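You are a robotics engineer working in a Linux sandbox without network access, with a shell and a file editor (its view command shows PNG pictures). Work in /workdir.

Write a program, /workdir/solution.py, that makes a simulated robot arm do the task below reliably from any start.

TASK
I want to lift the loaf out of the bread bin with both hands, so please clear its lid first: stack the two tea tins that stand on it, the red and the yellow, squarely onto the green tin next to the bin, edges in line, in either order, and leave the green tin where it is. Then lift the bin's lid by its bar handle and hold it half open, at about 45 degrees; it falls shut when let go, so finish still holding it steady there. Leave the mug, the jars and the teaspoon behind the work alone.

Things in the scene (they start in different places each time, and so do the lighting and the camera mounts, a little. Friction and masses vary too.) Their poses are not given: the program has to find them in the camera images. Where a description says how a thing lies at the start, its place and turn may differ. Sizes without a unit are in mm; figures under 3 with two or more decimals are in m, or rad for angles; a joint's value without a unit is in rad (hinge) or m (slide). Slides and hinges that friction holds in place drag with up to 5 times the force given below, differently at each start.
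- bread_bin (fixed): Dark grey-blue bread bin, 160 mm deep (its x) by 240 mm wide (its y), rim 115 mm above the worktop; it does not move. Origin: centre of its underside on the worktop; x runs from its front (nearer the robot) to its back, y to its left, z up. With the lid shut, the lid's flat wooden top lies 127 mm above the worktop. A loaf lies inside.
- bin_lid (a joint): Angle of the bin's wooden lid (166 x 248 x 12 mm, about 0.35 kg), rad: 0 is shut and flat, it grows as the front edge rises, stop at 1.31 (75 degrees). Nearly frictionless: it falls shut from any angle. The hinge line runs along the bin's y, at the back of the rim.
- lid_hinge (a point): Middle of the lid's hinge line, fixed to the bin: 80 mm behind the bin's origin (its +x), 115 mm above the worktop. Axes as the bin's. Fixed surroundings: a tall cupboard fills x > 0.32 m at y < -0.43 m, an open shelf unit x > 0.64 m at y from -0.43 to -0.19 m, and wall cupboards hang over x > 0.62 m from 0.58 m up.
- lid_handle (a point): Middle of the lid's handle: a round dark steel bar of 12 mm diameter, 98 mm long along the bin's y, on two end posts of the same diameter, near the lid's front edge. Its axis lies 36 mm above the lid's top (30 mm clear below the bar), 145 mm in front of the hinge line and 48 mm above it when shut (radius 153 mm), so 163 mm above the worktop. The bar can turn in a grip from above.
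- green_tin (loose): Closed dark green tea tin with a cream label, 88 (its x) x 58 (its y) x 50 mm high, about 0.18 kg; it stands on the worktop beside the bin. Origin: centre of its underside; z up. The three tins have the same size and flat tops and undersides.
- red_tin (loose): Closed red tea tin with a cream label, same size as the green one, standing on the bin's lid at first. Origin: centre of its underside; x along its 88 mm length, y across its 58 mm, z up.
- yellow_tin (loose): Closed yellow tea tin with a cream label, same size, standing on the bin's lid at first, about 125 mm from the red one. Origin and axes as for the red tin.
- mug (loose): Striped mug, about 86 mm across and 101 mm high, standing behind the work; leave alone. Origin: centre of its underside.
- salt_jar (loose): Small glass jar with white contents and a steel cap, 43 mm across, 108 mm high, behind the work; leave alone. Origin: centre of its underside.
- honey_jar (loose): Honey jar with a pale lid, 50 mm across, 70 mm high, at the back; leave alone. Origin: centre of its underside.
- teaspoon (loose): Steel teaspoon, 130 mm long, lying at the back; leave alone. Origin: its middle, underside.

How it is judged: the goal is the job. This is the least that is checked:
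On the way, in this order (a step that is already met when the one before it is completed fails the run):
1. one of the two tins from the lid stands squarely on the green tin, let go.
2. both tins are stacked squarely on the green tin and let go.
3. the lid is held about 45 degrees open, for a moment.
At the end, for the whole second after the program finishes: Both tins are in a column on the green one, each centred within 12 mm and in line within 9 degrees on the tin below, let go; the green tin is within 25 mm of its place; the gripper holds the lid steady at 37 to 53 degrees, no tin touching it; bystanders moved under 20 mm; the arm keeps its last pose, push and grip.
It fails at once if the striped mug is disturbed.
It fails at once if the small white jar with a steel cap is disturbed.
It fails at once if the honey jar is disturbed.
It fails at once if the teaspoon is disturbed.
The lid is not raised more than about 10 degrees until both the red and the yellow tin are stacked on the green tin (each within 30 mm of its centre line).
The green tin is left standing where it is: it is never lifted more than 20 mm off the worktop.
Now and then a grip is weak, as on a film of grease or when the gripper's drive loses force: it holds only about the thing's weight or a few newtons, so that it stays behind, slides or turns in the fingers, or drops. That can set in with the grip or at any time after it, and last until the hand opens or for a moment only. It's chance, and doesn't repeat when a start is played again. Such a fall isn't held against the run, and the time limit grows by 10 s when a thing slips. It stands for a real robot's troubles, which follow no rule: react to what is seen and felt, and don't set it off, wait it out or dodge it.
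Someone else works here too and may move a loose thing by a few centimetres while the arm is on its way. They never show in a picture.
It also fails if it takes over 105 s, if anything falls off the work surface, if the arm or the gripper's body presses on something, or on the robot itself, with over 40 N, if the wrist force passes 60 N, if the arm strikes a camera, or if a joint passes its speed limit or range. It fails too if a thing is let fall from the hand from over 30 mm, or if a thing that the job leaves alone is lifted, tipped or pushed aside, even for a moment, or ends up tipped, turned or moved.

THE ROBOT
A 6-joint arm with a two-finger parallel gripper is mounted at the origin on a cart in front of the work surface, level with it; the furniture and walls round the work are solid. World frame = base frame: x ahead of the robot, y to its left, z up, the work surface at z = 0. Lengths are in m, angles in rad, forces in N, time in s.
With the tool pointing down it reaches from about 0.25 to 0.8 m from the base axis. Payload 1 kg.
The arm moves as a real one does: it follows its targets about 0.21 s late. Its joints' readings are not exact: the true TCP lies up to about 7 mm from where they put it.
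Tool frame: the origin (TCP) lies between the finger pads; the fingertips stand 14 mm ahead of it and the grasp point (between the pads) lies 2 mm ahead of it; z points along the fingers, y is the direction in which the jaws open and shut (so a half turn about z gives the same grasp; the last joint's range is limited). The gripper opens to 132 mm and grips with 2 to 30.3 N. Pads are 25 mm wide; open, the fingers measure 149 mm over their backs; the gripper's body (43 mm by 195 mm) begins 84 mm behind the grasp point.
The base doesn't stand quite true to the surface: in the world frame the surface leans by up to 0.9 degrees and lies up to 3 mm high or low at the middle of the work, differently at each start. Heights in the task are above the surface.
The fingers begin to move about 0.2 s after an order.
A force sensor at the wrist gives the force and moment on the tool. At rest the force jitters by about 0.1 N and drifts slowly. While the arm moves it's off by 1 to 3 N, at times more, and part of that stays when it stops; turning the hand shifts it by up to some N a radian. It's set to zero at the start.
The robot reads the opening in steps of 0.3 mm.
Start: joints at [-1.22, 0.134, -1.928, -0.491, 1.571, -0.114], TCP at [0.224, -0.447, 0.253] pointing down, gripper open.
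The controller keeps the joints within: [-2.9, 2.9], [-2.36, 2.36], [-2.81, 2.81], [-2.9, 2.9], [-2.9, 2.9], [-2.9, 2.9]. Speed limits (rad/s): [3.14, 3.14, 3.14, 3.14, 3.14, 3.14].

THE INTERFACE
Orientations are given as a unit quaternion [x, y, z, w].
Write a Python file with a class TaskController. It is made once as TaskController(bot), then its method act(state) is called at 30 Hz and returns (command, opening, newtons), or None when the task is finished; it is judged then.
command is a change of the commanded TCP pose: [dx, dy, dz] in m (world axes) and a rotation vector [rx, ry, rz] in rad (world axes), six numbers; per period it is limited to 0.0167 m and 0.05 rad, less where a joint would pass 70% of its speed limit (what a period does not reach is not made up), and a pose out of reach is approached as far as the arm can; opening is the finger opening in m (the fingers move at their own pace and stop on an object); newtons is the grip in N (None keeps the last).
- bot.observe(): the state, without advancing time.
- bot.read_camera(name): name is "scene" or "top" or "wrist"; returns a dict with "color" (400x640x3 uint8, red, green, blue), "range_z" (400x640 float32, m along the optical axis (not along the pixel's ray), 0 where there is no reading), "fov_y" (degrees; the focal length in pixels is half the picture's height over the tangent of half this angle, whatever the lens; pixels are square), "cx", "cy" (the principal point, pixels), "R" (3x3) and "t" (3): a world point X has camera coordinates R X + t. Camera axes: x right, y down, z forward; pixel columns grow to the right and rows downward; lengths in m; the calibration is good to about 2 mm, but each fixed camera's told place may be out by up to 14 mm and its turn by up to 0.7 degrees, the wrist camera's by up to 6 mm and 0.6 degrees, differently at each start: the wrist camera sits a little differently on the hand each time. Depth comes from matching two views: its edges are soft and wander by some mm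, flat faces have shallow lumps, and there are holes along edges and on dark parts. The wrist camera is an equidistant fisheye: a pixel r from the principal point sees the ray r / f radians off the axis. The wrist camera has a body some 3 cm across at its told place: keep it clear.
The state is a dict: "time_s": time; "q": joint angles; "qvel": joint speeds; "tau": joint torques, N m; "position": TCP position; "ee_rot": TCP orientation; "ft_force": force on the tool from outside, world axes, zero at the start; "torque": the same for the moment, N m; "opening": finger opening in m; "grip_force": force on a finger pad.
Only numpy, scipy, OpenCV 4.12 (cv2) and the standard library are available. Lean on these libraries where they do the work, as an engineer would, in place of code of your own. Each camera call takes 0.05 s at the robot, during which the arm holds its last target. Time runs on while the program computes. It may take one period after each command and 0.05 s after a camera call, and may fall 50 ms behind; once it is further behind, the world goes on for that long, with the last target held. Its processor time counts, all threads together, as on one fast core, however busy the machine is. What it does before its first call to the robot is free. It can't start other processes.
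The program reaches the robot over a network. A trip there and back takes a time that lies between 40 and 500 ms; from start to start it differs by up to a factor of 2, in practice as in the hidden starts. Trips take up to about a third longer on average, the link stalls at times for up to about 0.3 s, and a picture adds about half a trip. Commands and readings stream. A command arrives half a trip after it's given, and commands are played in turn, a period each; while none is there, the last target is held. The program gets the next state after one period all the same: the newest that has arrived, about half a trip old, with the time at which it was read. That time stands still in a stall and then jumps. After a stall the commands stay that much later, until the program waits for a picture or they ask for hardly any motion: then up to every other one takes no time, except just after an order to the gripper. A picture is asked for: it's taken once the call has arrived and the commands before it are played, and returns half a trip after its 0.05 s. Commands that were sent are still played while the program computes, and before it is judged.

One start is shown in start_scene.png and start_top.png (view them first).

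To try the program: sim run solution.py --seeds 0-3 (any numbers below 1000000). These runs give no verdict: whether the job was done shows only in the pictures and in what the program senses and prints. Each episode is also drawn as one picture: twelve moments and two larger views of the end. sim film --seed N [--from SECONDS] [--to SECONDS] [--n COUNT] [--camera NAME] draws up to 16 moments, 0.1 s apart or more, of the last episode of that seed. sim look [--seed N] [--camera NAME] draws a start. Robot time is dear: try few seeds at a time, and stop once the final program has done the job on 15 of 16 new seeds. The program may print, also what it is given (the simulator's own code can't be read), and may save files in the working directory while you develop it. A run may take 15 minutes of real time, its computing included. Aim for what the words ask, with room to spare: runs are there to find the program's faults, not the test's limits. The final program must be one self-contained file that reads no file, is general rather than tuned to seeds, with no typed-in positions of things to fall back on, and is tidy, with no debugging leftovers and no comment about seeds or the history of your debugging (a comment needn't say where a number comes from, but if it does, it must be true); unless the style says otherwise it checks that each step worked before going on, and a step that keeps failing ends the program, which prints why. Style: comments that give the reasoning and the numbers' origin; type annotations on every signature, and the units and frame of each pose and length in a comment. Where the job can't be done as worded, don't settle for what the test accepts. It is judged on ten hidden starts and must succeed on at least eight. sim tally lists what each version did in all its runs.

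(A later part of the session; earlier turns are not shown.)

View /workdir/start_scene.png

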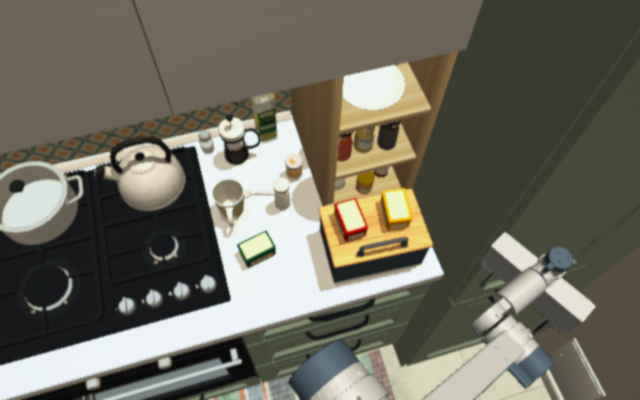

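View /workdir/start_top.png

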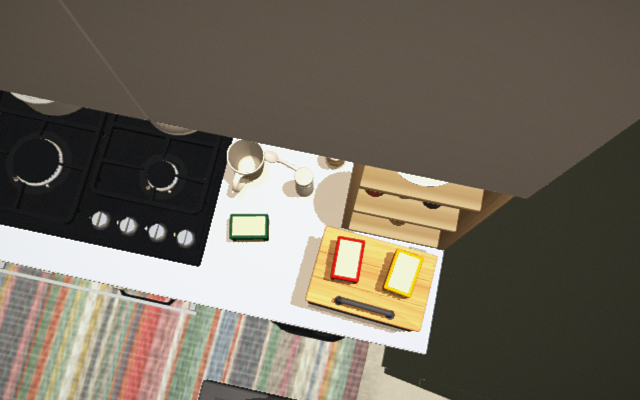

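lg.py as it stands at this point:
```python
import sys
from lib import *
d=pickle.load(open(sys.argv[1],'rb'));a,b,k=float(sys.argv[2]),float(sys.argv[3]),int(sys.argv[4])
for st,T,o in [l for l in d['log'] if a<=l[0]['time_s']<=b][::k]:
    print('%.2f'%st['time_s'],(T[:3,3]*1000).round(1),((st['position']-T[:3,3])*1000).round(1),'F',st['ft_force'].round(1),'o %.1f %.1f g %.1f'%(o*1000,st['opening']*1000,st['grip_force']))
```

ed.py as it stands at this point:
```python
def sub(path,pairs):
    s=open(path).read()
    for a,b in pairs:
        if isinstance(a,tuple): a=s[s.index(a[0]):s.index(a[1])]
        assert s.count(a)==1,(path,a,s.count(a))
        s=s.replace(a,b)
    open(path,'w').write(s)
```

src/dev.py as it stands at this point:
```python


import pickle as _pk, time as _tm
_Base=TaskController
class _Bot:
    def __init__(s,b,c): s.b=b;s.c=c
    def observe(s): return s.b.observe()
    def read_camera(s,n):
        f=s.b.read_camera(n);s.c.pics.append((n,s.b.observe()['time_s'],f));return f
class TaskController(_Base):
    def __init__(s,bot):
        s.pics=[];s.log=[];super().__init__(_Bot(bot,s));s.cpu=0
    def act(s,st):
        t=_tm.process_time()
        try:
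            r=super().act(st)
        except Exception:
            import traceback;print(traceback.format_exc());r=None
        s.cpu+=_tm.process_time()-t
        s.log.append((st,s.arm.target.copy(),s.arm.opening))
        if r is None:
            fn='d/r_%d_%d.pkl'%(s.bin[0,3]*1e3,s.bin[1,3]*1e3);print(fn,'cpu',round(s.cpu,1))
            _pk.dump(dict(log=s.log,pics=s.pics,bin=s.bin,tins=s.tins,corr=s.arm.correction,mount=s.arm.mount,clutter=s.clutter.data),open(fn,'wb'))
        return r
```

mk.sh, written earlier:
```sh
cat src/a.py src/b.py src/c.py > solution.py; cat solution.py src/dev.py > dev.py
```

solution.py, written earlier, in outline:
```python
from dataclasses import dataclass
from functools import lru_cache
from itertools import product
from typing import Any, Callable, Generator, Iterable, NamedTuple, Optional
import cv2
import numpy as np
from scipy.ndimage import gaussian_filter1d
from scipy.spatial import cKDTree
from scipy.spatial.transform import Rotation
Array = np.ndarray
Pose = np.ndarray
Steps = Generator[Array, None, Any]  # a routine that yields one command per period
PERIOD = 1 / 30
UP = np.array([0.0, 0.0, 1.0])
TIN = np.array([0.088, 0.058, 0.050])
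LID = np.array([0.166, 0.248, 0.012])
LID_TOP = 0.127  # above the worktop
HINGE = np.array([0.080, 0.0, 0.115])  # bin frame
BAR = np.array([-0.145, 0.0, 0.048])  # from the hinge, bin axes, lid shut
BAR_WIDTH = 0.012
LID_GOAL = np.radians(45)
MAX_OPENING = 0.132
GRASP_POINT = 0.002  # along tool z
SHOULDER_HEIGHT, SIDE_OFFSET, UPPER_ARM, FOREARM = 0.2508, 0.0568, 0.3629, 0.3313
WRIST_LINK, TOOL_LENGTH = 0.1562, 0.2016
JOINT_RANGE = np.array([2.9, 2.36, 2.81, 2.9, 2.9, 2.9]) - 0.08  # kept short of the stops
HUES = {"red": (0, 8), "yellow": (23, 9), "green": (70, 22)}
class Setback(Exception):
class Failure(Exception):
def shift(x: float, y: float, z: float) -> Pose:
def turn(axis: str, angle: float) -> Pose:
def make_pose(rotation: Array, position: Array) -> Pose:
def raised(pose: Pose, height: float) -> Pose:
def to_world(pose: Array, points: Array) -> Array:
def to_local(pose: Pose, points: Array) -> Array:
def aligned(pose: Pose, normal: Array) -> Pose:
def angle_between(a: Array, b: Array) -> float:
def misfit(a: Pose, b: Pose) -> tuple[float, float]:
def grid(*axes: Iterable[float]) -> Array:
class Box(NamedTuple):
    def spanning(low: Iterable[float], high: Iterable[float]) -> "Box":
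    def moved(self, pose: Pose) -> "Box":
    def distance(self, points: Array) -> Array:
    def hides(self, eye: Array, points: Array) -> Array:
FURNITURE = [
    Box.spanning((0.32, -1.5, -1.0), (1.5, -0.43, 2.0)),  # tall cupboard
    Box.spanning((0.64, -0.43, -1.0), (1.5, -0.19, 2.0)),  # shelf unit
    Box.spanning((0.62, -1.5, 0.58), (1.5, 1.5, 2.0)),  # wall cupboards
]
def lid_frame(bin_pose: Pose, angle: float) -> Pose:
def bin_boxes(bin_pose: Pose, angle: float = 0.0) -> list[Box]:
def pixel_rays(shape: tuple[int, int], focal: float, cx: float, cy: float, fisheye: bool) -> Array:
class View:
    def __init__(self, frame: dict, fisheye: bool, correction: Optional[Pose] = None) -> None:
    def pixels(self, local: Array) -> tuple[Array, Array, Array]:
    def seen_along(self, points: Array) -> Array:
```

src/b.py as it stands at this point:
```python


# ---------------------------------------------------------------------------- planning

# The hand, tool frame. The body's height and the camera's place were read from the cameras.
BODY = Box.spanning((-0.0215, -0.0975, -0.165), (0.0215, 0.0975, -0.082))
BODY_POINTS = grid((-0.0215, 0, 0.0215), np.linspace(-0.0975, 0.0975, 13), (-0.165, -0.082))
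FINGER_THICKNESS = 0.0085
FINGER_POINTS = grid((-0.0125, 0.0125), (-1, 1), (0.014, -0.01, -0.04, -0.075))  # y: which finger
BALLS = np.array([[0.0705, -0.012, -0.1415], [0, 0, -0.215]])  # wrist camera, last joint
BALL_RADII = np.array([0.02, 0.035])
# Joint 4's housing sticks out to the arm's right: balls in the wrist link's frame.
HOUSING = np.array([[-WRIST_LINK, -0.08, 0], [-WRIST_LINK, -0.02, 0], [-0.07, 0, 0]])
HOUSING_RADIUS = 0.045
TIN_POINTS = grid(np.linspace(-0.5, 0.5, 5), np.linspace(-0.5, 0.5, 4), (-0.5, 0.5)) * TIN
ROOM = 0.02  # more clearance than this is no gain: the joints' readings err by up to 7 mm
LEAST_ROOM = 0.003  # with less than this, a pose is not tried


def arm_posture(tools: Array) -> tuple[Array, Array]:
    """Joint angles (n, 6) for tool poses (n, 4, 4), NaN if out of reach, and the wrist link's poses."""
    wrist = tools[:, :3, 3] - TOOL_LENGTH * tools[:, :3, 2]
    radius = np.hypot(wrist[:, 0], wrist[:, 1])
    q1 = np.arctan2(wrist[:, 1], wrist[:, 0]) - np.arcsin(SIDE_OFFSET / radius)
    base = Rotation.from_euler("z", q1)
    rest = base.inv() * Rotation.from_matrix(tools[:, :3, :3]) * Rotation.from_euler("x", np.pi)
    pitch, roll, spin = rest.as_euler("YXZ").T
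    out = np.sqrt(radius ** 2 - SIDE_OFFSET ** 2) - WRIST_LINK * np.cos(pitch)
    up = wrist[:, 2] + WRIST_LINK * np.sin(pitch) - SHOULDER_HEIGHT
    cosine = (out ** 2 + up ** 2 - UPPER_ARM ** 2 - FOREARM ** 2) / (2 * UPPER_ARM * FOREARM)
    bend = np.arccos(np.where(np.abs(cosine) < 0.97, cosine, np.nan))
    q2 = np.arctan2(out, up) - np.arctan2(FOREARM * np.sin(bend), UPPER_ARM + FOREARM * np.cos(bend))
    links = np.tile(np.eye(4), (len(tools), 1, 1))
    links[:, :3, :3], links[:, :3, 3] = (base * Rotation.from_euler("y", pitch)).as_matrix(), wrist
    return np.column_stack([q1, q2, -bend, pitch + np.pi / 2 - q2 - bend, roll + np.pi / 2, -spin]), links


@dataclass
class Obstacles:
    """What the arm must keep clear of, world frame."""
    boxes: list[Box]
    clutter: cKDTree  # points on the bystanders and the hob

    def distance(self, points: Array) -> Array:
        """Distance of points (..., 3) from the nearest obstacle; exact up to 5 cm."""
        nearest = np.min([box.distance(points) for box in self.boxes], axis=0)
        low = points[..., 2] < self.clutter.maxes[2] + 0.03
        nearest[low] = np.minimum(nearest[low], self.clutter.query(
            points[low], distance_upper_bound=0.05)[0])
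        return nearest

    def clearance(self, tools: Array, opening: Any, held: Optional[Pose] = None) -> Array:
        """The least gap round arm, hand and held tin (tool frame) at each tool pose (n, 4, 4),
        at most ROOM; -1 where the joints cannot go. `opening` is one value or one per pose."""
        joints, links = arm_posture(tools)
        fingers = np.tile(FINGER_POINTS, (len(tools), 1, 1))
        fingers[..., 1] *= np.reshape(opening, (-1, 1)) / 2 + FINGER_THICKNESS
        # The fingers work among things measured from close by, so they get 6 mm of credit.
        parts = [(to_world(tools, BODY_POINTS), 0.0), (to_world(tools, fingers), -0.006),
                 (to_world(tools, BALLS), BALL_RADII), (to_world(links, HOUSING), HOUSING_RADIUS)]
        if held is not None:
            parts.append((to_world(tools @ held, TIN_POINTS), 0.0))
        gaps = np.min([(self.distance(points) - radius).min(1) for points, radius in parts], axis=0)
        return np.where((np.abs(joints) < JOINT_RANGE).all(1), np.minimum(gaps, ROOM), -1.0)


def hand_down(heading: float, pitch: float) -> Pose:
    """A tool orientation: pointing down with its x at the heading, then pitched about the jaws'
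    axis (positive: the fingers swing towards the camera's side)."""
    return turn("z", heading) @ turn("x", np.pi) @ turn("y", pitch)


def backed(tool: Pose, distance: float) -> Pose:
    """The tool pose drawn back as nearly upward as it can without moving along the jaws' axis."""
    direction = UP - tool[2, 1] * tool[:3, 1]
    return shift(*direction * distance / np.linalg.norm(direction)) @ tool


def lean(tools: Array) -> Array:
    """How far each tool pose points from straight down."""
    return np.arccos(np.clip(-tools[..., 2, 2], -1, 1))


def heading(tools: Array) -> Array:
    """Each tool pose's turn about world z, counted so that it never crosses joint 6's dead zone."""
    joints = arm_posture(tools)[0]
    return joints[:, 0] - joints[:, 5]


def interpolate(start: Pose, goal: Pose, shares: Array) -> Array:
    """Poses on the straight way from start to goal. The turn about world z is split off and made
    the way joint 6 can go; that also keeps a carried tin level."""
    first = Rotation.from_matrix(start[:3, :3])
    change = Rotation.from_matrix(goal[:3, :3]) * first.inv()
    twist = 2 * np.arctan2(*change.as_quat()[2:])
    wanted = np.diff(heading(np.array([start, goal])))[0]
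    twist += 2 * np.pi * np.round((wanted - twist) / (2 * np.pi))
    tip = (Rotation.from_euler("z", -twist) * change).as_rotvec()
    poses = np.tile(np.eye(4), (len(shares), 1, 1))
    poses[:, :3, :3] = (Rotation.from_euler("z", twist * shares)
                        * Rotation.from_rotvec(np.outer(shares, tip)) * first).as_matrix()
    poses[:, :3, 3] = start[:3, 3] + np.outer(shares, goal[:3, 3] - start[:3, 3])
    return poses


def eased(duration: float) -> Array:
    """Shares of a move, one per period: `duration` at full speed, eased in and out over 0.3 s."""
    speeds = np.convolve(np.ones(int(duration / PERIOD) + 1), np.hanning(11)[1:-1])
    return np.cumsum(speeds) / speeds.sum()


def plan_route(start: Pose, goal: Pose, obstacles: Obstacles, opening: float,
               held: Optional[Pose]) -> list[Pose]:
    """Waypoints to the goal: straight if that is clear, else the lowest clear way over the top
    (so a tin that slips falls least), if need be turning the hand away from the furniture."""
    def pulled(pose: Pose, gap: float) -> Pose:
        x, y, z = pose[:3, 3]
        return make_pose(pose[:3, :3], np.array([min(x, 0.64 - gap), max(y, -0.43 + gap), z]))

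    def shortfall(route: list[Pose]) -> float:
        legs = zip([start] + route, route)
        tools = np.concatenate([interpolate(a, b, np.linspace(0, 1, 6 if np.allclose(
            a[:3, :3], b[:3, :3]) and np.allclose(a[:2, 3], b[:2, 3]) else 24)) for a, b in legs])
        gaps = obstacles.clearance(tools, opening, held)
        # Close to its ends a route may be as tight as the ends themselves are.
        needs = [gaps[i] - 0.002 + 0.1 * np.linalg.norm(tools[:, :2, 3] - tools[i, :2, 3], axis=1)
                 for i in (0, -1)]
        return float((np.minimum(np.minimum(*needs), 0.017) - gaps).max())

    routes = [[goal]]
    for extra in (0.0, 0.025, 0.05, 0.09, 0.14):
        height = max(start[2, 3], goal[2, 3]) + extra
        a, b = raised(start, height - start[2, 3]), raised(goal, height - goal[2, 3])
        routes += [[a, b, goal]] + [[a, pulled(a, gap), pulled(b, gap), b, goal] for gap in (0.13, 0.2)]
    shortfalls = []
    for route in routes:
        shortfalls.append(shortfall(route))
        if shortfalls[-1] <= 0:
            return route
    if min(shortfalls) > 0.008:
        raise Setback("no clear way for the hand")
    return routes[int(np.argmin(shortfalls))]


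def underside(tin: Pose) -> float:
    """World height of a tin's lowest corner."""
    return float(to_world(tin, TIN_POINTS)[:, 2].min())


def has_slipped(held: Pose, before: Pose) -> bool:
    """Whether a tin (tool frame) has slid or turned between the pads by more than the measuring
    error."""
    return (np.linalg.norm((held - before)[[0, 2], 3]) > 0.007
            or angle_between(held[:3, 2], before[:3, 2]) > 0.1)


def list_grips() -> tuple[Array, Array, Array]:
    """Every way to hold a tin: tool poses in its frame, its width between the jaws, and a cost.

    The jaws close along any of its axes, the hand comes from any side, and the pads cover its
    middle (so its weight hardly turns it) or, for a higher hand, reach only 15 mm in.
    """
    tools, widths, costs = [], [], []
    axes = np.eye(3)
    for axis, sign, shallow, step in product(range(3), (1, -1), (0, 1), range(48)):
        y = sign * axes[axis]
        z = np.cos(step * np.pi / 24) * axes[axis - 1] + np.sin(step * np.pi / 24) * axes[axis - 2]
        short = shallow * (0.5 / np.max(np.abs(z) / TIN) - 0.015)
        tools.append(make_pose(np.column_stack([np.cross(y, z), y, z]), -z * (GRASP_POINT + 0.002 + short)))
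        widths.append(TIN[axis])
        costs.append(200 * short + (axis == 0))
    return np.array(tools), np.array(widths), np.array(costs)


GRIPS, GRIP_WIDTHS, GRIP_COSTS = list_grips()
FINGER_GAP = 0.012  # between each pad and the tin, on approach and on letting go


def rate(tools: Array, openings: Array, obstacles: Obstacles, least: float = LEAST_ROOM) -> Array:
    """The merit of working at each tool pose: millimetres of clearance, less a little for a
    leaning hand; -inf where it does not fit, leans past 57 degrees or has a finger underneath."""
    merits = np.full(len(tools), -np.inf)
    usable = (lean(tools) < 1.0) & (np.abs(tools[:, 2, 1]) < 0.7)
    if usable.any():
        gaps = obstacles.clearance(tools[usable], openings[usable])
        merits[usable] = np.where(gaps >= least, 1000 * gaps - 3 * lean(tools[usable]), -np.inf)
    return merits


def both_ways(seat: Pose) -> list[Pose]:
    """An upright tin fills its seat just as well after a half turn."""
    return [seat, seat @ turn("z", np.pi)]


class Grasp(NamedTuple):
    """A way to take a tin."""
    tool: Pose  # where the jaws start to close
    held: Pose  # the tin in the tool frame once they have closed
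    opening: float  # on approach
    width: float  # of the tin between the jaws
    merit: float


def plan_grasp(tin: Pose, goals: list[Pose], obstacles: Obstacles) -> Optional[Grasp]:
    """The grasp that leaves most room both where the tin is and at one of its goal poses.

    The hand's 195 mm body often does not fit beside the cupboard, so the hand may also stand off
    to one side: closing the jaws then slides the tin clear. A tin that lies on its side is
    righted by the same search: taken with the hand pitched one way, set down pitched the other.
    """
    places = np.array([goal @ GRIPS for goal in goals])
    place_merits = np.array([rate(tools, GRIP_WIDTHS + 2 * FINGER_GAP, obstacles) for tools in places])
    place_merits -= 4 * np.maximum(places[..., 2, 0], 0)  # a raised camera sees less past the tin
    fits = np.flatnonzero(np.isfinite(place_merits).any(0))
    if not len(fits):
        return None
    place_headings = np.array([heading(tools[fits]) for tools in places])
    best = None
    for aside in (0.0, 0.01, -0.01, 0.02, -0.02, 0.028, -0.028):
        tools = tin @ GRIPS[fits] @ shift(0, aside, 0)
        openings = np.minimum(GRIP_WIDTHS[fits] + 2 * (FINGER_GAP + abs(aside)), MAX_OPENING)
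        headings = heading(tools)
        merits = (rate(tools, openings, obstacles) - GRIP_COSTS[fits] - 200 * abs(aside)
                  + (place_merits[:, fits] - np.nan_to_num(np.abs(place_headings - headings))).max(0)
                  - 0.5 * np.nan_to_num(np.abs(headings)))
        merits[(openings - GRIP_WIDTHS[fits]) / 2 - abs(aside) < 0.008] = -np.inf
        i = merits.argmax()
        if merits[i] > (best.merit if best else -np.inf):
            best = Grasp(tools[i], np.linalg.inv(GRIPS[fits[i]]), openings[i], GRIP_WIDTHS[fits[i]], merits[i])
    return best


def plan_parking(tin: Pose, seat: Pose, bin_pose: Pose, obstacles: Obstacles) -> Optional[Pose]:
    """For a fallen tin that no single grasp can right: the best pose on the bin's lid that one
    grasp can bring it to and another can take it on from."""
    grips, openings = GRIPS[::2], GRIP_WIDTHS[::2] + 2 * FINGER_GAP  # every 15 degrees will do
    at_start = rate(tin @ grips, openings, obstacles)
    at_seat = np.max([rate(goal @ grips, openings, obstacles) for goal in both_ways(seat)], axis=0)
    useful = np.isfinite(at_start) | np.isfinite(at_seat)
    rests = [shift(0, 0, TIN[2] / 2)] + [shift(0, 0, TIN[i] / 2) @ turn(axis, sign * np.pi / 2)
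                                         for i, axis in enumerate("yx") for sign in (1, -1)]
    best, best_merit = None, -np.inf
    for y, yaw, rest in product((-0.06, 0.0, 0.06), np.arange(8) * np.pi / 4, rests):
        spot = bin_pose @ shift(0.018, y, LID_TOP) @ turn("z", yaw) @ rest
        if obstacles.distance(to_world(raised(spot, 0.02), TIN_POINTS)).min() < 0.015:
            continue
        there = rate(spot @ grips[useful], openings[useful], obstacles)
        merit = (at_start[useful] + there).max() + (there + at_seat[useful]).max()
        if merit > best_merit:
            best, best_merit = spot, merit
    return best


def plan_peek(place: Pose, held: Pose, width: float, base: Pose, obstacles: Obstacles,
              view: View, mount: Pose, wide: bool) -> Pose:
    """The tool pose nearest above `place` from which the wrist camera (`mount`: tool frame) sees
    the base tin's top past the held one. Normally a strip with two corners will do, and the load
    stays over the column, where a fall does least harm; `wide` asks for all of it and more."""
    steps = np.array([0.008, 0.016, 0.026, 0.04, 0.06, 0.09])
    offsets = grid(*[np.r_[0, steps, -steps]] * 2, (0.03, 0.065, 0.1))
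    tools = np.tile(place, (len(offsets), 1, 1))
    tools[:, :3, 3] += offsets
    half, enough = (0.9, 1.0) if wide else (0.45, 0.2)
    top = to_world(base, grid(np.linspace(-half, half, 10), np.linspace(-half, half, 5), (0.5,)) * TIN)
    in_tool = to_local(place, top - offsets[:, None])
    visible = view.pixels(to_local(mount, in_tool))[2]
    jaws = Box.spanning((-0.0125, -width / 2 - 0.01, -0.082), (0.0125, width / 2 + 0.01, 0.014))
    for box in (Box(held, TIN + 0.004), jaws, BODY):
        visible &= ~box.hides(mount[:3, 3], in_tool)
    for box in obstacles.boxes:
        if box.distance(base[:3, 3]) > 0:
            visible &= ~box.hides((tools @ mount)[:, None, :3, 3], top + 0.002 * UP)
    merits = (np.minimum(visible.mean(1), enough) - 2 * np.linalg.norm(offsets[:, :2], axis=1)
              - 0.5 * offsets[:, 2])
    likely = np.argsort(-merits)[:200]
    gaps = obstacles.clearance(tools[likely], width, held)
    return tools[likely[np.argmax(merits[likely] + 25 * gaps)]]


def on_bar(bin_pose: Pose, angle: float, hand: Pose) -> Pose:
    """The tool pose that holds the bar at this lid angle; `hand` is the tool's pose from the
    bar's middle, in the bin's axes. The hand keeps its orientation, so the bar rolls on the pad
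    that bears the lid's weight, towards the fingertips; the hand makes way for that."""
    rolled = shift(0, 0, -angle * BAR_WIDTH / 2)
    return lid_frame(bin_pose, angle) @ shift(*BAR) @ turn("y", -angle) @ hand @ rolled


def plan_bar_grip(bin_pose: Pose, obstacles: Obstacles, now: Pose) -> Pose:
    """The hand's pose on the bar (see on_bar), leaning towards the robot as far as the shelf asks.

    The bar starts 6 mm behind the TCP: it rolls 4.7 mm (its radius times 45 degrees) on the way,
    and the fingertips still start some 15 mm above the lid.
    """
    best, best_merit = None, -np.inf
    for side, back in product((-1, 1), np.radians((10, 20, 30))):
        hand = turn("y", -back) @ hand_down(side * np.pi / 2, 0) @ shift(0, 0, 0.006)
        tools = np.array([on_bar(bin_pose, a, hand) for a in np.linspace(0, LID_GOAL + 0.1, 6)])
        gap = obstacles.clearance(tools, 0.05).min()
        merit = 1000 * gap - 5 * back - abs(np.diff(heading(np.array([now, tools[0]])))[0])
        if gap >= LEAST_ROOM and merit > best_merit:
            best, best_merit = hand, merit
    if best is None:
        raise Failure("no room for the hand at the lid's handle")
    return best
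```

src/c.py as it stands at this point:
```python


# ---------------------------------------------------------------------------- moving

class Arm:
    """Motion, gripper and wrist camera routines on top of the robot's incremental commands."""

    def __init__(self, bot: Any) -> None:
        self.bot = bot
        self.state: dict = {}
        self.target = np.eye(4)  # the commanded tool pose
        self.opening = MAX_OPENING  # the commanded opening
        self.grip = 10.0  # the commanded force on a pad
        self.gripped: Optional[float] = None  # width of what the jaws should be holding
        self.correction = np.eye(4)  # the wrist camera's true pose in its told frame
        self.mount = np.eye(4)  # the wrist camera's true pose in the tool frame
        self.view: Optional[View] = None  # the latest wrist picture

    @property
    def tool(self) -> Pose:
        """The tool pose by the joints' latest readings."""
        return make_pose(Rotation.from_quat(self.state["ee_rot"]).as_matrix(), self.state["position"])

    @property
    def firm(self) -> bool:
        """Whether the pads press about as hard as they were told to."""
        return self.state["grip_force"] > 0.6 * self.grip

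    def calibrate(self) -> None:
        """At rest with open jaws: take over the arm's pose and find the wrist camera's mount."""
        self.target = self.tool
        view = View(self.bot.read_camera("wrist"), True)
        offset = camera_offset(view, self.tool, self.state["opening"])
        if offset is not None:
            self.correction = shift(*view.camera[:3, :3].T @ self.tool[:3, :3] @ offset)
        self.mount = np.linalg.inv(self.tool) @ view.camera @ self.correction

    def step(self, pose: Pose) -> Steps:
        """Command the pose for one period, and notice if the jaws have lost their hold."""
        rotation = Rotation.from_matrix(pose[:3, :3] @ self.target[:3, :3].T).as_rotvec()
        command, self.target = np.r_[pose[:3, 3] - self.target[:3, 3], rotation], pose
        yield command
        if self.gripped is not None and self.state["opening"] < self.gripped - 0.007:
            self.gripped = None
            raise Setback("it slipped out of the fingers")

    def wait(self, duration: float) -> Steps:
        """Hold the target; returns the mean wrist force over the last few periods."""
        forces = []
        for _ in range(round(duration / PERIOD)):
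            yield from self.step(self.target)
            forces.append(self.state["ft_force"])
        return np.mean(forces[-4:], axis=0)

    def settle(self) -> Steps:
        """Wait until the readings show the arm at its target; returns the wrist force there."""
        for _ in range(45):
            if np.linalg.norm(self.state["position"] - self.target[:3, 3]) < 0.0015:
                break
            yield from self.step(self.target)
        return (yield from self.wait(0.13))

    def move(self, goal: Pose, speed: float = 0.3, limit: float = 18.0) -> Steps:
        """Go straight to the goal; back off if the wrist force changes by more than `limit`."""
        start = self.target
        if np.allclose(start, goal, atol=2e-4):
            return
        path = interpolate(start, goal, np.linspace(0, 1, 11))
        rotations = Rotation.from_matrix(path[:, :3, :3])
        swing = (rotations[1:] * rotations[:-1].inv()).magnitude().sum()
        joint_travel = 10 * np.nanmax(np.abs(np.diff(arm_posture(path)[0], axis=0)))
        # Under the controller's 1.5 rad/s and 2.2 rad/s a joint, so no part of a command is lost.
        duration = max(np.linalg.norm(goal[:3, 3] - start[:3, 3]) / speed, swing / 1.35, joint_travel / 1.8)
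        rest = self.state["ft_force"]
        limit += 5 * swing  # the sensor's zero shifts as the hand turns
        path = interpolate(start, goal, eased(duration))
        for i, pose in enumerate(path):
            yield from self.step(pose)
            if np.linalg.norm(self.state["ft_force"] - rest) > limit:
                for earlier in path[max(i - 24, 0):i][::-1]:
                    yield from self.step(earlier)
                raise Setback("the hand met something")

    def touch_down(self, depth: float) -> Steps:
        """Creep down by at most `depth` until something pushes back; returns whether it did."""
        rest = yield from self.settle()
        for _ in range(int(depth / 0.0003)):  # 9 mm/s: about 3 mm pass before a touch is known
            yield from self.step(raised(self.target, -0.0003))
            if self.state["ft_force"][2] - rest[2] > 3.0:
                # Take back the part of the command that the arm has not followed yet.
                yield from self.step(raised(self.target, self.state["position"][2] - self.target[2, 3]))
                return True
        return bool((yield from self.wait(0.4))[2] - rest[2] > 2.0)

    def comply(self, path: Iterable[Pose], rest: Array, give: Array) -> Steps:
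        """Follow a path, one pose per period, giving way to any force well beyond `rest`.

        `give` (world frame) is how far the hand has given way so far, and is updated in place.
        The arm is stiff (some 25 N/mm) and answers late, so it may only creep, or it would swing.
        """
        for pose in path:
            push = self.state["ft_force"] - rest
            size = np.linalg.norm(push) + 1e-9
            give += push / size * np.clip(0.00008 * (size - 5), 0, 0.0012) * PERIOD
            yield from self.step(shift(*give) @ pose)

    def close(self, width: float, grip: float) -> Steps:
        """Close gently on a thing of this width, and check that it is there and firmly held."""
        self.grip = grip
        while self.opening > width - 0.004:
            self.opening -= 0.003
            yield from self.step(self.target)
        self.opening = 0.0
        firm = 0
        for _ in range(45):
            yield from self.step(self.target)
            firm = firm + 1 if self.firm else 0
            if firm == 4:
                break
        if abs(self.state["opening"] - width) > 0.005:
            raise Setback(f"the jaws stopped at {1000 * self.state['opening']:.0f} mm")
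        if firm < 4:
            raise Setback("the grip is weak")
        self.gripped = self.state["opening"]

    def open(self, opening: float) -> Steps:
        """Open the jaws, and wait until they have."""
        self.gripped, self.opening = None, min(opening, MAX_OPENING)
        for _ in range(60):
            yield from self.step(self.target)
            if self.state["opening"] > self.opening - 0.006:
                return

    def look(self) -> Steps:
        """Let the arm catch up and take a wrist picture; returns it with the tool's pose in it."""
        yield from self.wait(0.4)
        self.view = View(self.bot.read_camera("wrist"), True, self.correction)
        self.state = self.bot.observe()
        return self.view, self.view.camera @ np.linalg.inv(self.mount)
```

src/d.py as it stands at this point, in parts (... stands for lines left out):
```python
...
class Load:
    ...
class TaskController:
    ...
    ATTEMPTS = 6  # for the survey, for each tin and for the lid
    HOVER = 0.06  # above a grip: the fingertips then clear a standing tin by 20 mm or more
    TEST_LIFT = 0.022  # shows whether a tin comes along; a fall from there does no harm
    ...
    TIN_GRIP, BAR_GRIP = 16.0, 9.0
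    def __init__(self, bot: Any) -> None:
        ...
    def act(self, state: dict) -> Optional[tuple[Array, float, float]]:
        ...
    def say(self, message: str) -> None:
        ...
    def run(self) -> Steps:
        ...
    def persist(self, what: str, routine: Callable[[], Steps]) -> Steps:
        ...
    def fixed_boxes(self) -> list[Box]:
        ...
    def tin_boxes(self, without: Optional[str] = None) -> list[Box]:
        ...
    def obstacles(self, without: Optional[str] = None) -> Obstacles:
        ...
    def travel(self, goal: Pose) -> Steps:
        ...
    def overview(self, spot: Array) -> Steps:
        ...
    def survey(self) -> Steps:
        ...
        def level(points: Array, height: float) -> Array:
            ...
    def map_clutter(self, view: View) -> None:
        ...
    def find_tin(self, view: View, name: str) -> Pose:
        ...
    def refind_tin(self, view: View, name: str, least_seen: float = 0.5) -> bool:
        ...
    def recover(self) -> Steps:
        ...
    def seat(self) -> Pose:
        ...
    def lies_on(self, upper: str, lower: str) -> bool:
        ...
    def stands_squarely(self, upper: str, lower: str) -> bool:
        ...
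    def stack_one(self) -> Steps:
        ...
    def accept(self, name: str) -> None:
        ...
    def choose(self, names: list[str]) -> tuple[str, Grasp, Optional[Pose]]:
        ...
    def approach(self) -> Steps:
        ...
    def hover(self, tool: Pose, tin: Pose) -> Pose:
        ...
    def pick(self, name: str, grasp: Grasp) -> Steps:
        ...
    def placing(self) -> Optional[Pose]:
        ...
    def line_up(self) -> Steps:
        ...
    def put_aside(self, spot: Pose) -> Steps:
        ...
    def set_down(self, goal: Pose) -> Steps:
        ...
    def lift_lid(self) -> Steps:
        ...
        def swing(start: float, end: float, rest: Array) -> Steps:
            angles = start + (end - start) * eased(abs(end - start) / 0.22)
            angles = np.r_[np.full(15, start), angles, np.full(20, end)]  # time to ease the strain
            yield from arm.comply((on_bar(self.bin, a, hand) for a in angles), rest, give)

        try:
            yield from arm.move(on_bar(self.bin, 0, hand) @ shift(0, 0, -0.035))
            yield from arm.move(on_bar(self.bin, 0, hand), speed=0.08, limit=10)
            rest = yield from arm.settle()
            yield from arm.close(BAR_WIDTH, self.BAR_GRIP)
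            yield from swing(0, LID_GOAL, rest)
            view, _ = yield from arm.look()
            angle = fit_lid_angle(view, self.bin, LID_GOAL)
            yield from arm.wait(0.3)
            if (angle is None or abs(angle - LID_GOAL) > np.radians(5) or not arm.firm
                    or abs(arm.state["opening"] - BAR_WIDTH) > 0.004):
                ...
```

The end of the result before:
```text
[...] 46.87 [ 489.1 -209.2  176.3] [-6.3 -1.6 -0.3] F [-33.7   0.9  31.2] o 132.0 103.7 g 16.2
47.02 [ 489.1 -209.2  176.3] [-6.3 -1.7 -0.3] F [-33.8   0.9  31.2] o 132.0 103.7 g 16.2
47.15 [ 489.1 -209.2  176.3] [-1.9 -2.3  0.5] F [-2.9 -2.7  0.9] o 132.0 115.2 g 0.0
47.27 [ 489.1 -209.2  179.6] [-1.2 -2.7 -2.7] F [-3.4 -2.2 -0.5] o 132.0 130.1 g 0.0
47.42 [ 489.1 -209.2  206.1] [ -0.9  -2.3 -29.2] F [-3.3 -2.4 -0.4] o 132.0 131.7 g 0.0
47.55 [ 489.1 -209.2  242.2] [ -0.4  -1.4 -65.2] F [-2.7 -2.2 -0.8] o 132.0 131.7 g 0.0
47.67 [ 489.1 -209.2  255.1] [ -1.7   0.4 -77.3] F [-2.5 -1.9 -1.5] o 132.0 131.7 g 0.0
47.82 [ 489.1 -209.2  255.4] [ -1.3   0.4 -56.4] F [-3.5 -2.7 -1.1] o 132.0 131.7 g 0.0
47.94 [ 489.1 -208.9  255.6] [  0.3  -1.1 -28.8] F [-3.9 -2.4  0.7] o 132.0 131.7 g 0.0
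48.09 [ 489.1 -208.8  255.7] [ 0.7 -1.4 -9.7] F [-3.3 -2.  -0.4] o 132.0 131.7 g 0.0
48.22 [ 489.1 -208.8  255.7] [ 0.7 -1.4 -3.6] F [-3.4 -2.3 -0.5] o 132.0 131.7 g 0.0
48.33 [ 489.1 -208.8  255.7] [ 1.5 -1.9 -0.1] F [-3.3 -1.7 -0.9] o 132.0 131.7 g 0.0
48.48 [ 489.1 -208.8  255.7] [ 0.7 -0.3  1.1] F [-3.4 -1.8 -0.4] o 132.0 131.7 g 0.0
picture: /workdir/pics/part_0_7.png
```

```bash
cd /workdir; python3 lg.py d/r_520_-45.pkl 55.5 62 5; echo; python3 lg.py d/r_528_-89.pkl 39.7 46 5
```

```text
55.52 [456.7 -42.8 164.3] [ 0.1 -0.2  0.7] F [-3.1 -4.5 -0.7] o 29.0 50.1 g 0.0
55.68 [456.7 -42.8 164.3] [ 0.1 -0.2  0.6] F [-3.  -4.4 -0.6] o 14.0 49.8 g 0.0
55.86 [456.7 -42.8 164.3] [ 0.1 -0.2  0.5] F [-3.2 -4.6 -0.3] o 0.0 36.3 g 0.0
56.02 [456.7 -42.8 164.3] [ 0.1 -0.2  0.5] F [-3.4 -4.4 -0.5] o 0.0 21.4 g 0.0
56.13 [456.7 -42.8 164.3] [ 1.  -0.2  1.3] F [16.1 -4.4 -9.6] o 0.0 14.0 g 9.0
56.33 [456.9 -42.9 164.2] [ 0.9 -0.2  1.2] F [16.5 -6.2 -9. ] o 0.0 13.8 g 9.0
56.52 [457.1 -42.9 164.2] [ 0.7 -0.2  1.2] F [16.5 -6.3 -9. ] o 0.0 13.8 g 9.0
56.69 [457.2 -42.9 164.1] [ 0.5 -0.2  1.3] F [16.6 -6.1 -8.7] o 0.0 13.8 g 9.0
56.86 [458.2 -42.9 166.3] [-0.3 -0.1 -1.2] F [16.2 -5.7 -7.8] o 0.0 13.5 g 9.0
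57.02 [460.2 -43.  171.6] [-2.1 -0.1 -6.4] F [16.5 -4.9 -8.9] o 0.0 12.9 g 9.0
57.18 [462.4 -43.1 176.8] [ -3.8   0.  -11.3] F [16.3 -6.  -9.1] o 0.0 11.8 g 9.0
57.35 [464.8 -43.2 182. ] [ -5.8   0.1 -15.4] F [11.9 -6.4 -8.9] o 0.0 11.8 g 9.0
57.52 [467.4 -43.3 187.1] [ -6.7   0.2 -16. ] F [10.9 -6.8 -8.7] o 0.0 11.8 g 9.0
57.69 [470.1 -43.4 192.2] [ -7.3   0.2 -16.1] F [10.1 -6.2 -8.8] o 0.0 11.8 g 9.0
57.86 [473.  -43.5 197.1] [ -8.    0.3 -16.4] F [ 9.1 -6.7 -9.2] o 0.0 11.8 g 9.0
58.02 [476.1 -43.7 201.9] [ -8.9   0.4 -16.8] F [ 8.  -6.5 -9.3] o 0.0 11.8 g 9.0
58.19 [479.3 -43.8 206.6] [ -9.5   0.4 -16.8] F [ 6.1 -6.2 -8.4] o 0.0 11.8 g 9.0
58.36 [482.7 -43.9 211.2] [-10.2   0.5 -17.1] F [ 4.6 -5.8 -8. ] o 0.0 11.8 g 9.0
58.52 [486.2 -44.  215.7] [-10.8   0.5 -17.2] F [ 2.8 -5.7 -7.1] o 0.0 11.6 g 9.2
58.68 [489.8 -44.2 220.1] [-11.5   0.6 -17.4] F [ 0.5 -5.9 -5.9] o 0.0 11.6 g 9.3
58.84 [493.6 -44.3 224.3] [-11.4   0.6 -16.4] F [  5.2  -6.2 -10.6] o 0.0 11.6 g 9.6
59.02 [497.6 -44.5 228.3] [-11.8   0.7 -16.3] F [  4.5  -5.7 -10.6] o 0.0 11.6 g 9.8
59.17 [501.7 -44.6 232.2] [-12.5   0.7 -16.3] F [  7.1  -6.3 -13.1] o 0.0 11.3 g 10.1
59.36 [506.  -44.8 235.9] [-13.    0.8 -15.7] F [ 18.2  -7.1 -25.4] o 0.0 11.6 g 11.2
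59.52 [510.4 -44.9 239.4] [-13.8   1.  -14.9] F [  9.7  -5.8 -17.9] o 0.0 11.6 g 11.5
59.69 [515.  -45.1 242.8] [-13.9   1.1 -13.2] F [  8.1  -5.2 -16.3] o 0.0 11.8 g 8.9
59.86 [519.6 -45.3 246. ] [-14.1   1.1 -12.4] F [  3.7  -4.2 -12.2] o 0.0 11.8 g 9.0
60.02 [524.3 -45.4 249.1] [-14.    1.2 -11.5] F [ 1.2 -3.4 -9.3] o 0.0 11.8 g 9.0
60.19 [529.1 -45.6 252.1] [-13.3   1.2 -10.1] F [ 0.6 -2.7 -9.7] o 0.0 11.8 g 9.0
60.36 [533.6 -45.7 254.6] [-12.8   1.2  -8.9] F [  2.   -2.5 -11.2] o 0.0 11.8 g 9.0
60.52 [535.  -45.8 255.3] [-9.2  1.  -6.3] F [  1.7  -1.7 -12.2] o 0.0 11.8 g 9.0
60.68 [535.  -45.7 255.2] [-4.7  0.9 -3.4] F [  0.5  -1.  -10.9] o 0.0 11.8 g 9.0
60.84 [535.  -45.7 255.1] [-2.   0.8 -1.7] F [  0.5  -1.3 -10.8] o 0.0 11.8 g 9.0
60.99 [535.1 -45.7 255. ] [-1.2  0.7 -1.2] F [  0.7  -0.9 -11.6] o 0.0 11.8 g 9.0
61.19 [535.1 -45.7 254.9] [-0.9  0.7 -0.9] F [  0.6  -0.7 -11.6] o 0.0 11.8 g 9.0
61.36 [535.1 -45.7 254.9] [-0.8  0.7 -0.9] F [  0.1  -0.7 -11. ] o 0.0 11.8 g 9.0
61.52 [535.1 -45.7 254.9] [-0.8  0.7 -0.8] F [  0.7  -0.8 -11.8] o 0.0 11.8 g 9.0
61.98 [535.1 -45.7 254.9] [-0.8  0.7 -0.8] F [  0.6  -0.5 -12. ] o 0.0 11.8 g 9.0

39.71 [465.8 -76.3 161.3] [ 0.1 -0.3  0.7] F [-1.1 -1.2 -0. ] o 26.0 50.1 g 0.0
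39.88 [465.8 -76.3 161.3] [ 0.1 -0.3  0.6] F [-1.1 -1.3  0.1] o 11.0 49.0 g 0.0
40.03 [465.8 -76.3 161.3] [ 0.1 -0.3  0.5] F [-1.1 -1.4  0.1] o 0.0 36.3 g 0.0
40.20 [465.8 -76.3 161.3] [ 0.1 -0.3  0.5] F [-1.2 -1.4 -0.1] o 0.0 21.4 g 0.0
40.33 [465.8 -76.3 161.3] [ 1.  -0.5  1.2] F [18.1 -6.1 -9.9] o 0.0 12.9 g 9.0
40.54 [465.9 -76.3 161.3] [ 0.8 -0.4  1. ] F [18.2 -5.9 -9.3] o 0.0 12.7 g 9.0
40.70 [466.1 -76.3 161.2] [ 0.6 -0.4  1.1] F [18.1 -6.  -9.2] o 0.0 12.7 g 9.0
40.88 [466.3 -76.4 161.1] [ 0.5 -0.3  1.2] F [18.2 -5.8 -9.1] o 0.0 12.7 g 9.0
41.02 [466.9 -76.5 162.5] [-0.1 -0.2 -0.3] F [17.8 -5.8 -7.7] o 0.0 12.4 g 9.0
41.20 [468.8 -76.9 167.5] [-1.7  0.1 -5.3] F [18.1 -6.  -7.5] o 0.0 12.1 g 9.0
41.38 [470.9 -77.4 172.8] [ -3.8   0.6 -10.6] F [14.1 -5.1 -6.2] o 0.0 11.8 g 9.0
41.52 [473.2 -77.9 178. ] [ -6.    1.1 -15.9] F [12.  -4.4 -7.2] o 0.0 11.8 g 9.0
41.71 [475.6 -78.4 183.2] [ -7.3   1.4 -17.5] F [10.4 -3.3 -7.6] o 0.0 11.8 g 9.0
41.86 [478.2 -79.  188.2] [ -8.2   1.6 -18.3] F [10.4 -1.7 -7.3] o 0.0 11.8 g 9.0
42.02 [481.  -79.6 193.2] [ -9.    1.7 -18.5] F [ 8.4 -0.2 -7.2] o 0.0 11.8 g 9.0
42.21 [483.9 -80.2 198.1] [ -9.8   1.9 -18.6] F [ 4.8  1.6 -5.8] o 0.0 11.8 g 9.0
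42.38 [487.  -80.8 202.8] [-10.9   2.1 -19. ] F [ 0.3  3.9 -3.6] o 0.0 11.8 g 9.0
42.52 [490.1 -81.5 207.5] [-12.1   2.3 -19.8] F [-4.6  6.1 -0.7] o 0.0 11.8 g 9.0
42.71 [493.4 -82.1 212.1] [-12.8   2.4 -19.5] F [-11.5   7.4   3.8] o 0.0 11.8 g 9.0
42.88 [496.8 -82.8 216.6] [-13.3   2.5 -19.3] F [-17.8   8.7   8.9] o 0.0 11.8 g 9.0
43.03 [500.3 -83.5 221. ] [-13.6   2.5 -18.8] F [-18.8   8.7  10.6] o 0.0 12.4 g 9.0
43.19 [503.9 -84.2 225.2] [-13.7   2.5 -18.3] F [-19.1   8.6  11.6] o 0.0 13.2 g 9.0
43.34 [507.7 -85.  229.3] [-14.    2.5 -17.9] F [-19.4   9.   12.9] o 0.0 13.5 g 9.0
43.54 [511.6 -85.8 233.3] [-13.1   2.3 -15.8] F [-20.5   8.5  14. ] o 0.0 13.8 g 9.0
43.70 [515.6 -86.7 237.1] [-13.1   2.1 -14.8] F [-9.1  5.   6. ] o 0.0 11.8 g 8.4
43.84 [519.9 -87.6 240.6] [-14.5   2.3 -15. ] F [  6.2   2.9 -10.6] o 0.0 11.8 g 9.0
44.02 [524.4 -88.5 243.9] [-15.    2.4 -14.4] F [ 3.7  3.1 -7.9] o 0.0 11.8 g 9.0
44.20 [528.9 -89.4 247.1] [-14.9   2.3 -13.2] F [ 1.6  3.  -5.6] o 0.0 11.8 g 9.0
44.37 [533.6 -90.4 250.1] [-15.    2.3 -12.4] F [-0.3  3.5 -3.8] o 0.0 11.8 g 9.0
44.54 [538.2 -91.4 252.9] [-13.9   2.1 -10.6] F [ 2.4  1.4 -7.7] o 0.0 11.8 g 9.0
44.69 [540.2 -91.8 254. ] [-11.3   1.5  -8.3] F [  3.8   0.8 -10.4] o 0.0 11.8 g 9.0
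44.87 [540.3 -91.8 253.9] [-6.3  0.4 -4.8] F [  3.8   0.  -11. ] o 0.0 11.8 g 9.0
45.03 [540.3 -91.8 253.8] [-2.7 -0.4 -2.5] F [  3.7  -0.7 -12.3] o 0.0 11.8 g 9.0
45.20 [540.4 -91.8 253.7] [-1.5 -0.7 -1.6] F [  3.8  -1.4 -13.3] o 0.0 11.8 g 9.0
45.38 [540.4 -91.8 253.6] [-1.2 -0.7 -1.3] F [  4.4  -1.8 -14.2] o 0.0 11.8 g 9.0
45.54 [540.4 -91.8 253.6] [-1.1 -0.8 -1.2] F [  3.9  -1.7 -13.2] o 0.0 11.8 g 9.0
45.70 [540.4 -91.8 253.6] [-1.  -0.8 -1.1] F [  4.6  -2.6 -14.7] o 0.0 11.8 g 9.0
```

```bash
cd /workdir; python3 - <<'E'
from ed import sub
sub('src/b.py',[
('''        merits[(openings - GRIP_WIDTHS[fits]) / 2 - abs(aside) < 0.008] = -np.inf
''','''        if aside:
            # Only a tin that stands flat is slid, with a gap left for the far finger, into free space.
            slid = to_world(raised(tools @ np.linalg.inv(GRIPS[fits]), 0.02), TIN_POINTS)
            merits[((openings - GRIP_WIDTHS[fits]) / 2 - abs(aside) < 0.008) | (abs(tin[2, 2]) < 0.99)
                   | (obstacles.distance(slid).min(1) < 0.01)] = -np.inf
''')])
sub('src/c.py',[
('''    def close(self, width: float, grip: float) -> Steps:
        """Close gently on a thing of this width, and check that it is there and firmly held."""
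''','''    def close(self, width: float, grip: float, slack: float = 0.005) -> Steps:
        """Close gently on a thing of this width, and check that it is there and firmly held;
        the jaws may stop wider by `slack`."""
'''),
('''        if abs(self.state["opening"] - width) > 0.005:''','''        if not -0.005 < self.state["opening"] - width < slack:'''),
('''        self.gripped = self.state["opening"]
''','''        self.gripped = width
'''),
("(size - 5), 0, 0.0012)","(size - 4), 0, 0.0012)"),
])
sub('src/d.py',[
("16.0, 9.0","16.0, 7.0"),
('''            yield from arm.close(BAR_WIDTH, self.BAR_GRIP)
''','''            yield from arm.close(BAR_WIDTH, self.BAR_GRIP, slack=0.016)
            # The bar cannot come to the jaws' middle as a tin does. If one finger has met it
            # first, the jaws stop wide by twice the error, and the push tells on which side.
            across = arm.target[:3, 1] * np.sign((arm.state["ft_force"] - rest) @ arm.target[:3, 1])
            give += across * max(arm.state["opening"] - BAR_WIDTH, 0) / 2
'''),
('''abs(arm.state["opening"] - BAR_WIDTH) > 0.004''','''abs(arm.state["opening"] - BAR_WIDTH) > 0.005'''),
])
E
sh mk.sh; cat > t6.py <<'E'
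from solution import *
import pickle,glob,sys
np.set_printoptions(precision=0,suppress=True,linewidth=160)
for f in sys.argv[1:]:
    d=pickle.load(open(f,'rb'));v=View(d['pics'][2][2],True,d['corr']);top=View(d['pics'][1][2],False)
    c=TaskController(None);c.bin=d['bin'];z0=commonest(top.cloud[:,2],-.04,.04,.003);out=[]
    for n in HUES:
        p=c.find_tin(v,n)[:3,3];P=top.cloud;P=P[(abs(P[:,2]-z0-(.05 if n=='green' else .177))<.008)&(np.linalg.norm(P[:,:2]-p[:2],axis=1)<.07)]
        out.append((np.median(P[:,:2],axis=0)-p[:2])*1000)
    print(f,np.array(out).ravel())
E
python3 t6.py d/r_*; sim run dev.py --seeds 10-15
```

```text
d/r_504_-177.pkl [-2.  6.  4. 10. -3.  5.]
d/r_507_-261.pkl [ 6. -2.  4.  1.  4.  7.]
d/r_507_-34.pkl [  1. -10.  -2.  -7.  -1.  -6.]
d/r_508_-261.pkl [ 6. -2.  4.  1.  4.  7.]
d/r_514_-285.pkl [-17.  17.  -3.  17. -11.  27.]
d/r_515_-27.pkl [ 0. -1. -1. -3. -1. -3.]
d/r_517_-31.pkl [ 0. -1. -1. -3. -0. -3.]
d/r_517_-45.pkl [-10.   8. -10.   7. -13.   8.]
d/r_520_-274.pkl [15.  7. 22.  8. 10. 11.]
d/r_520_-45.pkl [ 1. -1. -2. -0.  1. -2.]
d/r_521_-45.pkl [ 1. -1. -2. -0.  1. -2.]
d/r_523_-47.pkl [8. 3. 7. 3. 1. 6.]
d/r_524_-47.pkl [8. 3. 7. 3. 1. 6.]
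d/r_528_-89.pkl [12. 11.  9. 11.  7. 10.]
d/r_537_-91.pkl [12. 11.  9. 11.  7. 10.]
seed 10: ran (44.35 s, 0.78 s of it while the program computed)
  peaks (forces smoothed over 0.04 s; joint_speed as a share of its limit): {'wrist_N': 18.89, 'joint_speed': 0.49}
  printed:
     17.8 s  the yellow tin stands 1.4 mm and 0.1 degrees off
     32.1 s  the red tin stands 2.6 mm and 0.4 degrees off
     42.9 s  done: the lid is held at 45.2 degrees
    d/r_517_-36.pkl cpu 1.1
seed 11: ran (41.02 s, 0.71 s of it while the program computed)
  peaks (forces smoothed over 0.04 s; joint_speed as a share of its limit): {'wrist_N': 27.94, 'joint_speed': 0.27}
  printed:
     17.2 s  the yellow tin stands 2.4 mm and 0.3 degrees off
     28.8 s  the red tin stands 2.2 mm and 0.4 degrees off
     39.5 s  done: the lid is held at 44.8 degrees
    d/r_512_-40.pkl cpu 1.1
seed 12: ran (44.18 s, 0.74 s of it while the program computed)
  peaks (forces smoothed over 0.04 s; joint_speed as a share of its limit): {'wrist_N': 14.64, 'joint_speed': 0.56}
  printed:
     16.9 s  the yellow tin stands 1.3 mm and 0.9 degrees off
     32.1 s  the red tin stands 2.4 mm and 0.1 degrees off
     42.8 s  done: the lid is held at 44.9 degrees
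    d/r_522_-292.pkl cpu 1.1
seed 13: ran (42.09 s, 0.73 s of it while the program computed)
  peaks (forces smoothed over 0.04 s; joint_speed as a share of its limit): {'wrist_N': 21.03, 'joint_speed': 0.56}
  printed:
     16.0 s  the red tin stands 3.3 mm and 0.4 degrees off
     30.0 s  the yellow tin stands 2.5 mm and 0.7 degrees off
     40.6 s  done: the lid is held at 45.8 degrees
    d/r_509_-271.pkl cpu 1.1
seed 14: ran (39.88 s, 0.72 s of it while the program computed)
  peaks (forces smoothed over 0.04 s; joint_speed as a share of its limit): {'wrist_N': 13.66, 'joint_speed': 0.56}
  printed:
     15.3 s  the yellow tin stands 1.6 mm and 0.7 degrees off
     28.1 s  the red tin stands 2.3 mm and 0.1 degrees off
     38.4 s  done: the lid is held at 44.7 degrees
    d/r_512_-242.pkl cpu 1.1
seed 15: ran (47.49 s, 0.91 s of it while the program computed)
  peaks (forces smoothed over 0.04 s; joint_speed as a share of its limit): {'wrist_N': 12.85, 'joint_speed': 0.49}
  printed:
     19.3 s  the yellow tin stands 1.8 mm and 0.9 degrees off
     35.3 s  the red tin stands 1.7 mm and 0.2 degrees off
     46.0 s  done: the lid is held at 45.0 degrees
    d/r_524_-267.pkl cpu 1.2
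seed 10 drawn, picture: /workdir/pics/film_28_10.png
seed 11 drawn, picture: /workdir/pics/film_28_11.png
seed 12 drawn, picture: /workdir/pics/film_28_12.png
seed 13 drawn, picture: /workdir/pics/film_28_13.png
seed 14 drawn, picture: /workdir/pics/film_28_14.png
seed 15 drawn, picture: /workdir/pics/film_28_15.png
6 run
```

```bash
cd /workdir; cat > t7.py <<'E'
from solution import *
import pickle,glob,sys
np.set_printoptions(precision=1,suppress=True,linewidth=160)
ims=[]
for f in sorted(glob.glob('d/r_*')):
    d=pickle.load(open(f,'rb'));v=View(d['pics'][2][2],True,d['corr']);top=View(d['pics'][1][2],False);z0=commonest(top.cloud[:,2],-.04,.04,.003)
    P=top.cloud;P=P[abs(P[:,2]-z0-.127)<.02];P=P[Obstacles(FURNITURE,cKDTree(np.zeros((1,3)))).distance(P)>.025]
    m=np.array(cv2.minAreaRect(densest(P,.16)[:,:2].astype(np.float32))[0])
    fc=fit_face(v,shift(*m,.127),LID[:2],.05,.9);e=np.linalg.inv(d['bin'])@fc.pose
    print(f,(m-d['bin'][:2,3])*1000,(e[:3,3]-[0,0,.127])*1000,np.degrees(e[1,0]).round(1),round(fc.seen,2),round(fc.clash,3))
    if '528_-89' in f:
        ev=face_evidence(v,d['bin']@shift(0,0,.127),199,.001);im=cv2.cvtColor(((ev+1)*127).astype(np.uint8),cv2.COLOR_GRAY2BGR);cv2.rectangle(im,(199-83,199-124),(199+83,199+124),(0,0,255))
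        cv2.imwrite('m.png',np.hstack([v.colour[:399,:,::-1],im]))
E
python3 t7.py; cat > src/mv.py <<'E'

_B2=TaskController
class TaskController(_B2):
    def survey(s):
        yield from super().survey()
        s.tins['green']=shift(.04,.005,0)@s.tins['green']@turn('z',.2)
        s.tins['red']=shift(-.025,.02,0)@s.tins['red']@turn('z',-.3)
    def accept(s,n):
        super().accept(n)
        if len(s.column)==2:
            for k in s.column: s.tins[k]=shift(-.015,.035,0)@s.tins[k]
E
cat dev.py src/mv.py > mv.py; sim run mv.py --seeds 16-17
```

View /workdir/m.png

```text
d/r_504_-177.pkl [2.5 3.3] [ 1.3 -0.9  0.5] 0.1 0.53 0.0
d/r_507_-261.pkl [5.4 2.5] [ 0.6 -0.2  1.2] 0.5 0.5 0.0
d/r_507_-34.pkl [ 60.1 -13.7] [ 5.  -0.4 -1. ] 0.1 0.5 0.001
d/r_508_-261.pkl [4.8 2.6] [0. 0. 0.] 0.0 0.5 0.0
d/r_509_-271.pkl [16.4 14. ] [2.7 0.2 2.2] -0.4 0.5 0.0
d/r_512_-242.pkl [ 0.8 20.4] [ 2.4  1.9 -0.8] -0.4 0.51 0.0
d/r_512_-40.pkl [-18.    2.8] [ 0.1 -3.5 -3. ] 0.2 0.5 0.002
d/r_514_-285.pkl [-5.9 20.3] [1.8 0.4 0.7] -1.1 0.49 0.0
d/r_515_-27.pkl [50.2  0.1] [ 1.9 -3.7 -1. ] -0.6 0.5 0.003
d/r_517_-31.pkl [48.2  3.7] [-0.  0.  0.] -0.0 0.5 0.003
d/r_517_-36.pkl [ 0.5 10.7] [ 0.2 -0.  -0.8] -0.0 0.52 0.0
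d/r_517_-45.pkl [28.3  9.8] [-0.  -2.9 -0.8] -0.1 0.53 0.0
d/r_520_-274.pkl [13.7  6.7] [ 1.7 -1.5  1.5] -0.1 0.5 0.0
d/r_520_-45.pkl [0.5 0.5] [ 0.7 -0.6 -0.8] 0.7 0.5 0.001
d/r_521_-45.pkl [-0.2  1.1] [0. 0. 0.] 0.0 0.5 0.001
d/r_522_-292.pkl [ 4.8 13.2] [1.7 2.1 1. ] -0.3 0.49 0.0
d/r_523_-47.pkl [54.1  2.8] [-0.9  1.4 -0.8] -0.1 0.53 0.0
d/r_524_-267.pkl [3.3 9.5] [-1.7 -0.4  0.7] -0.8 0.44 0.0
d/r_524_-47.pkl [54.   2.5] [-1.   1.2 -0.8] -0.0 0.53 0.0
d/r_528_-89.pkl [67.7 -0.7] [ 8.9  0.4 -0.8] -1.1 0.49 0.007
d/r_537_-91.pkl [58.9  0.8] [0. 0. 0.] 0.0 0.49 0.007
seed 16: ran (49.4 s, 1.22 s of it while the program computed)
  peaks (forces smoothed over 0.04 s; joint_speed as a share of its limit): {'wrist_N': 15.82, 'joint_speed': 0.46}
  printed:
      5.1 s  the red tin has moved by 35 mm
     14.8 s  the green tin has moved by 38 mm
     20.7 s  the red tin stands 1.2 mm and 0.0 degrees off
     31.9 s  the red tin has moved by 37 mm
     37.5 s  the yellow tin stands 2.2 mm and 0.1 degrees off
     48.0 s  done: the lid is held at 44.8 degrees
    d/r_519_-296.pkl cpu 1.6
seed 17: ran (51.83 s, 1.13 s of it while the program computed)
  peaks (forces smoothed over 0.04 s; joint_speed as a share of its limit): {'wrist_N': 14.5, 'joint_speed': 0.52}
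  printed:
      6.4 s  the red tin has moved by 29 mm
     15.2 s  the green tin has moved by 39 mm
     21.2 s  the red tin stands 2.0 mm and 0.5 degrees off
     33.2 s  the red tin has moved by 38 mm
     39.2 s  the yellow tin stands 2.1 mm and 0.1 degrees off
     50.3 s  done: the lid is held at 45.4 degrees
    d/r_516_-33.pkl cpu 1.5
seed 16 drawn, picture: /workdir/pics/film_30_16.png
seed 17 drawn, picture: /workdir/pics/film_30_17.png
2 run
```

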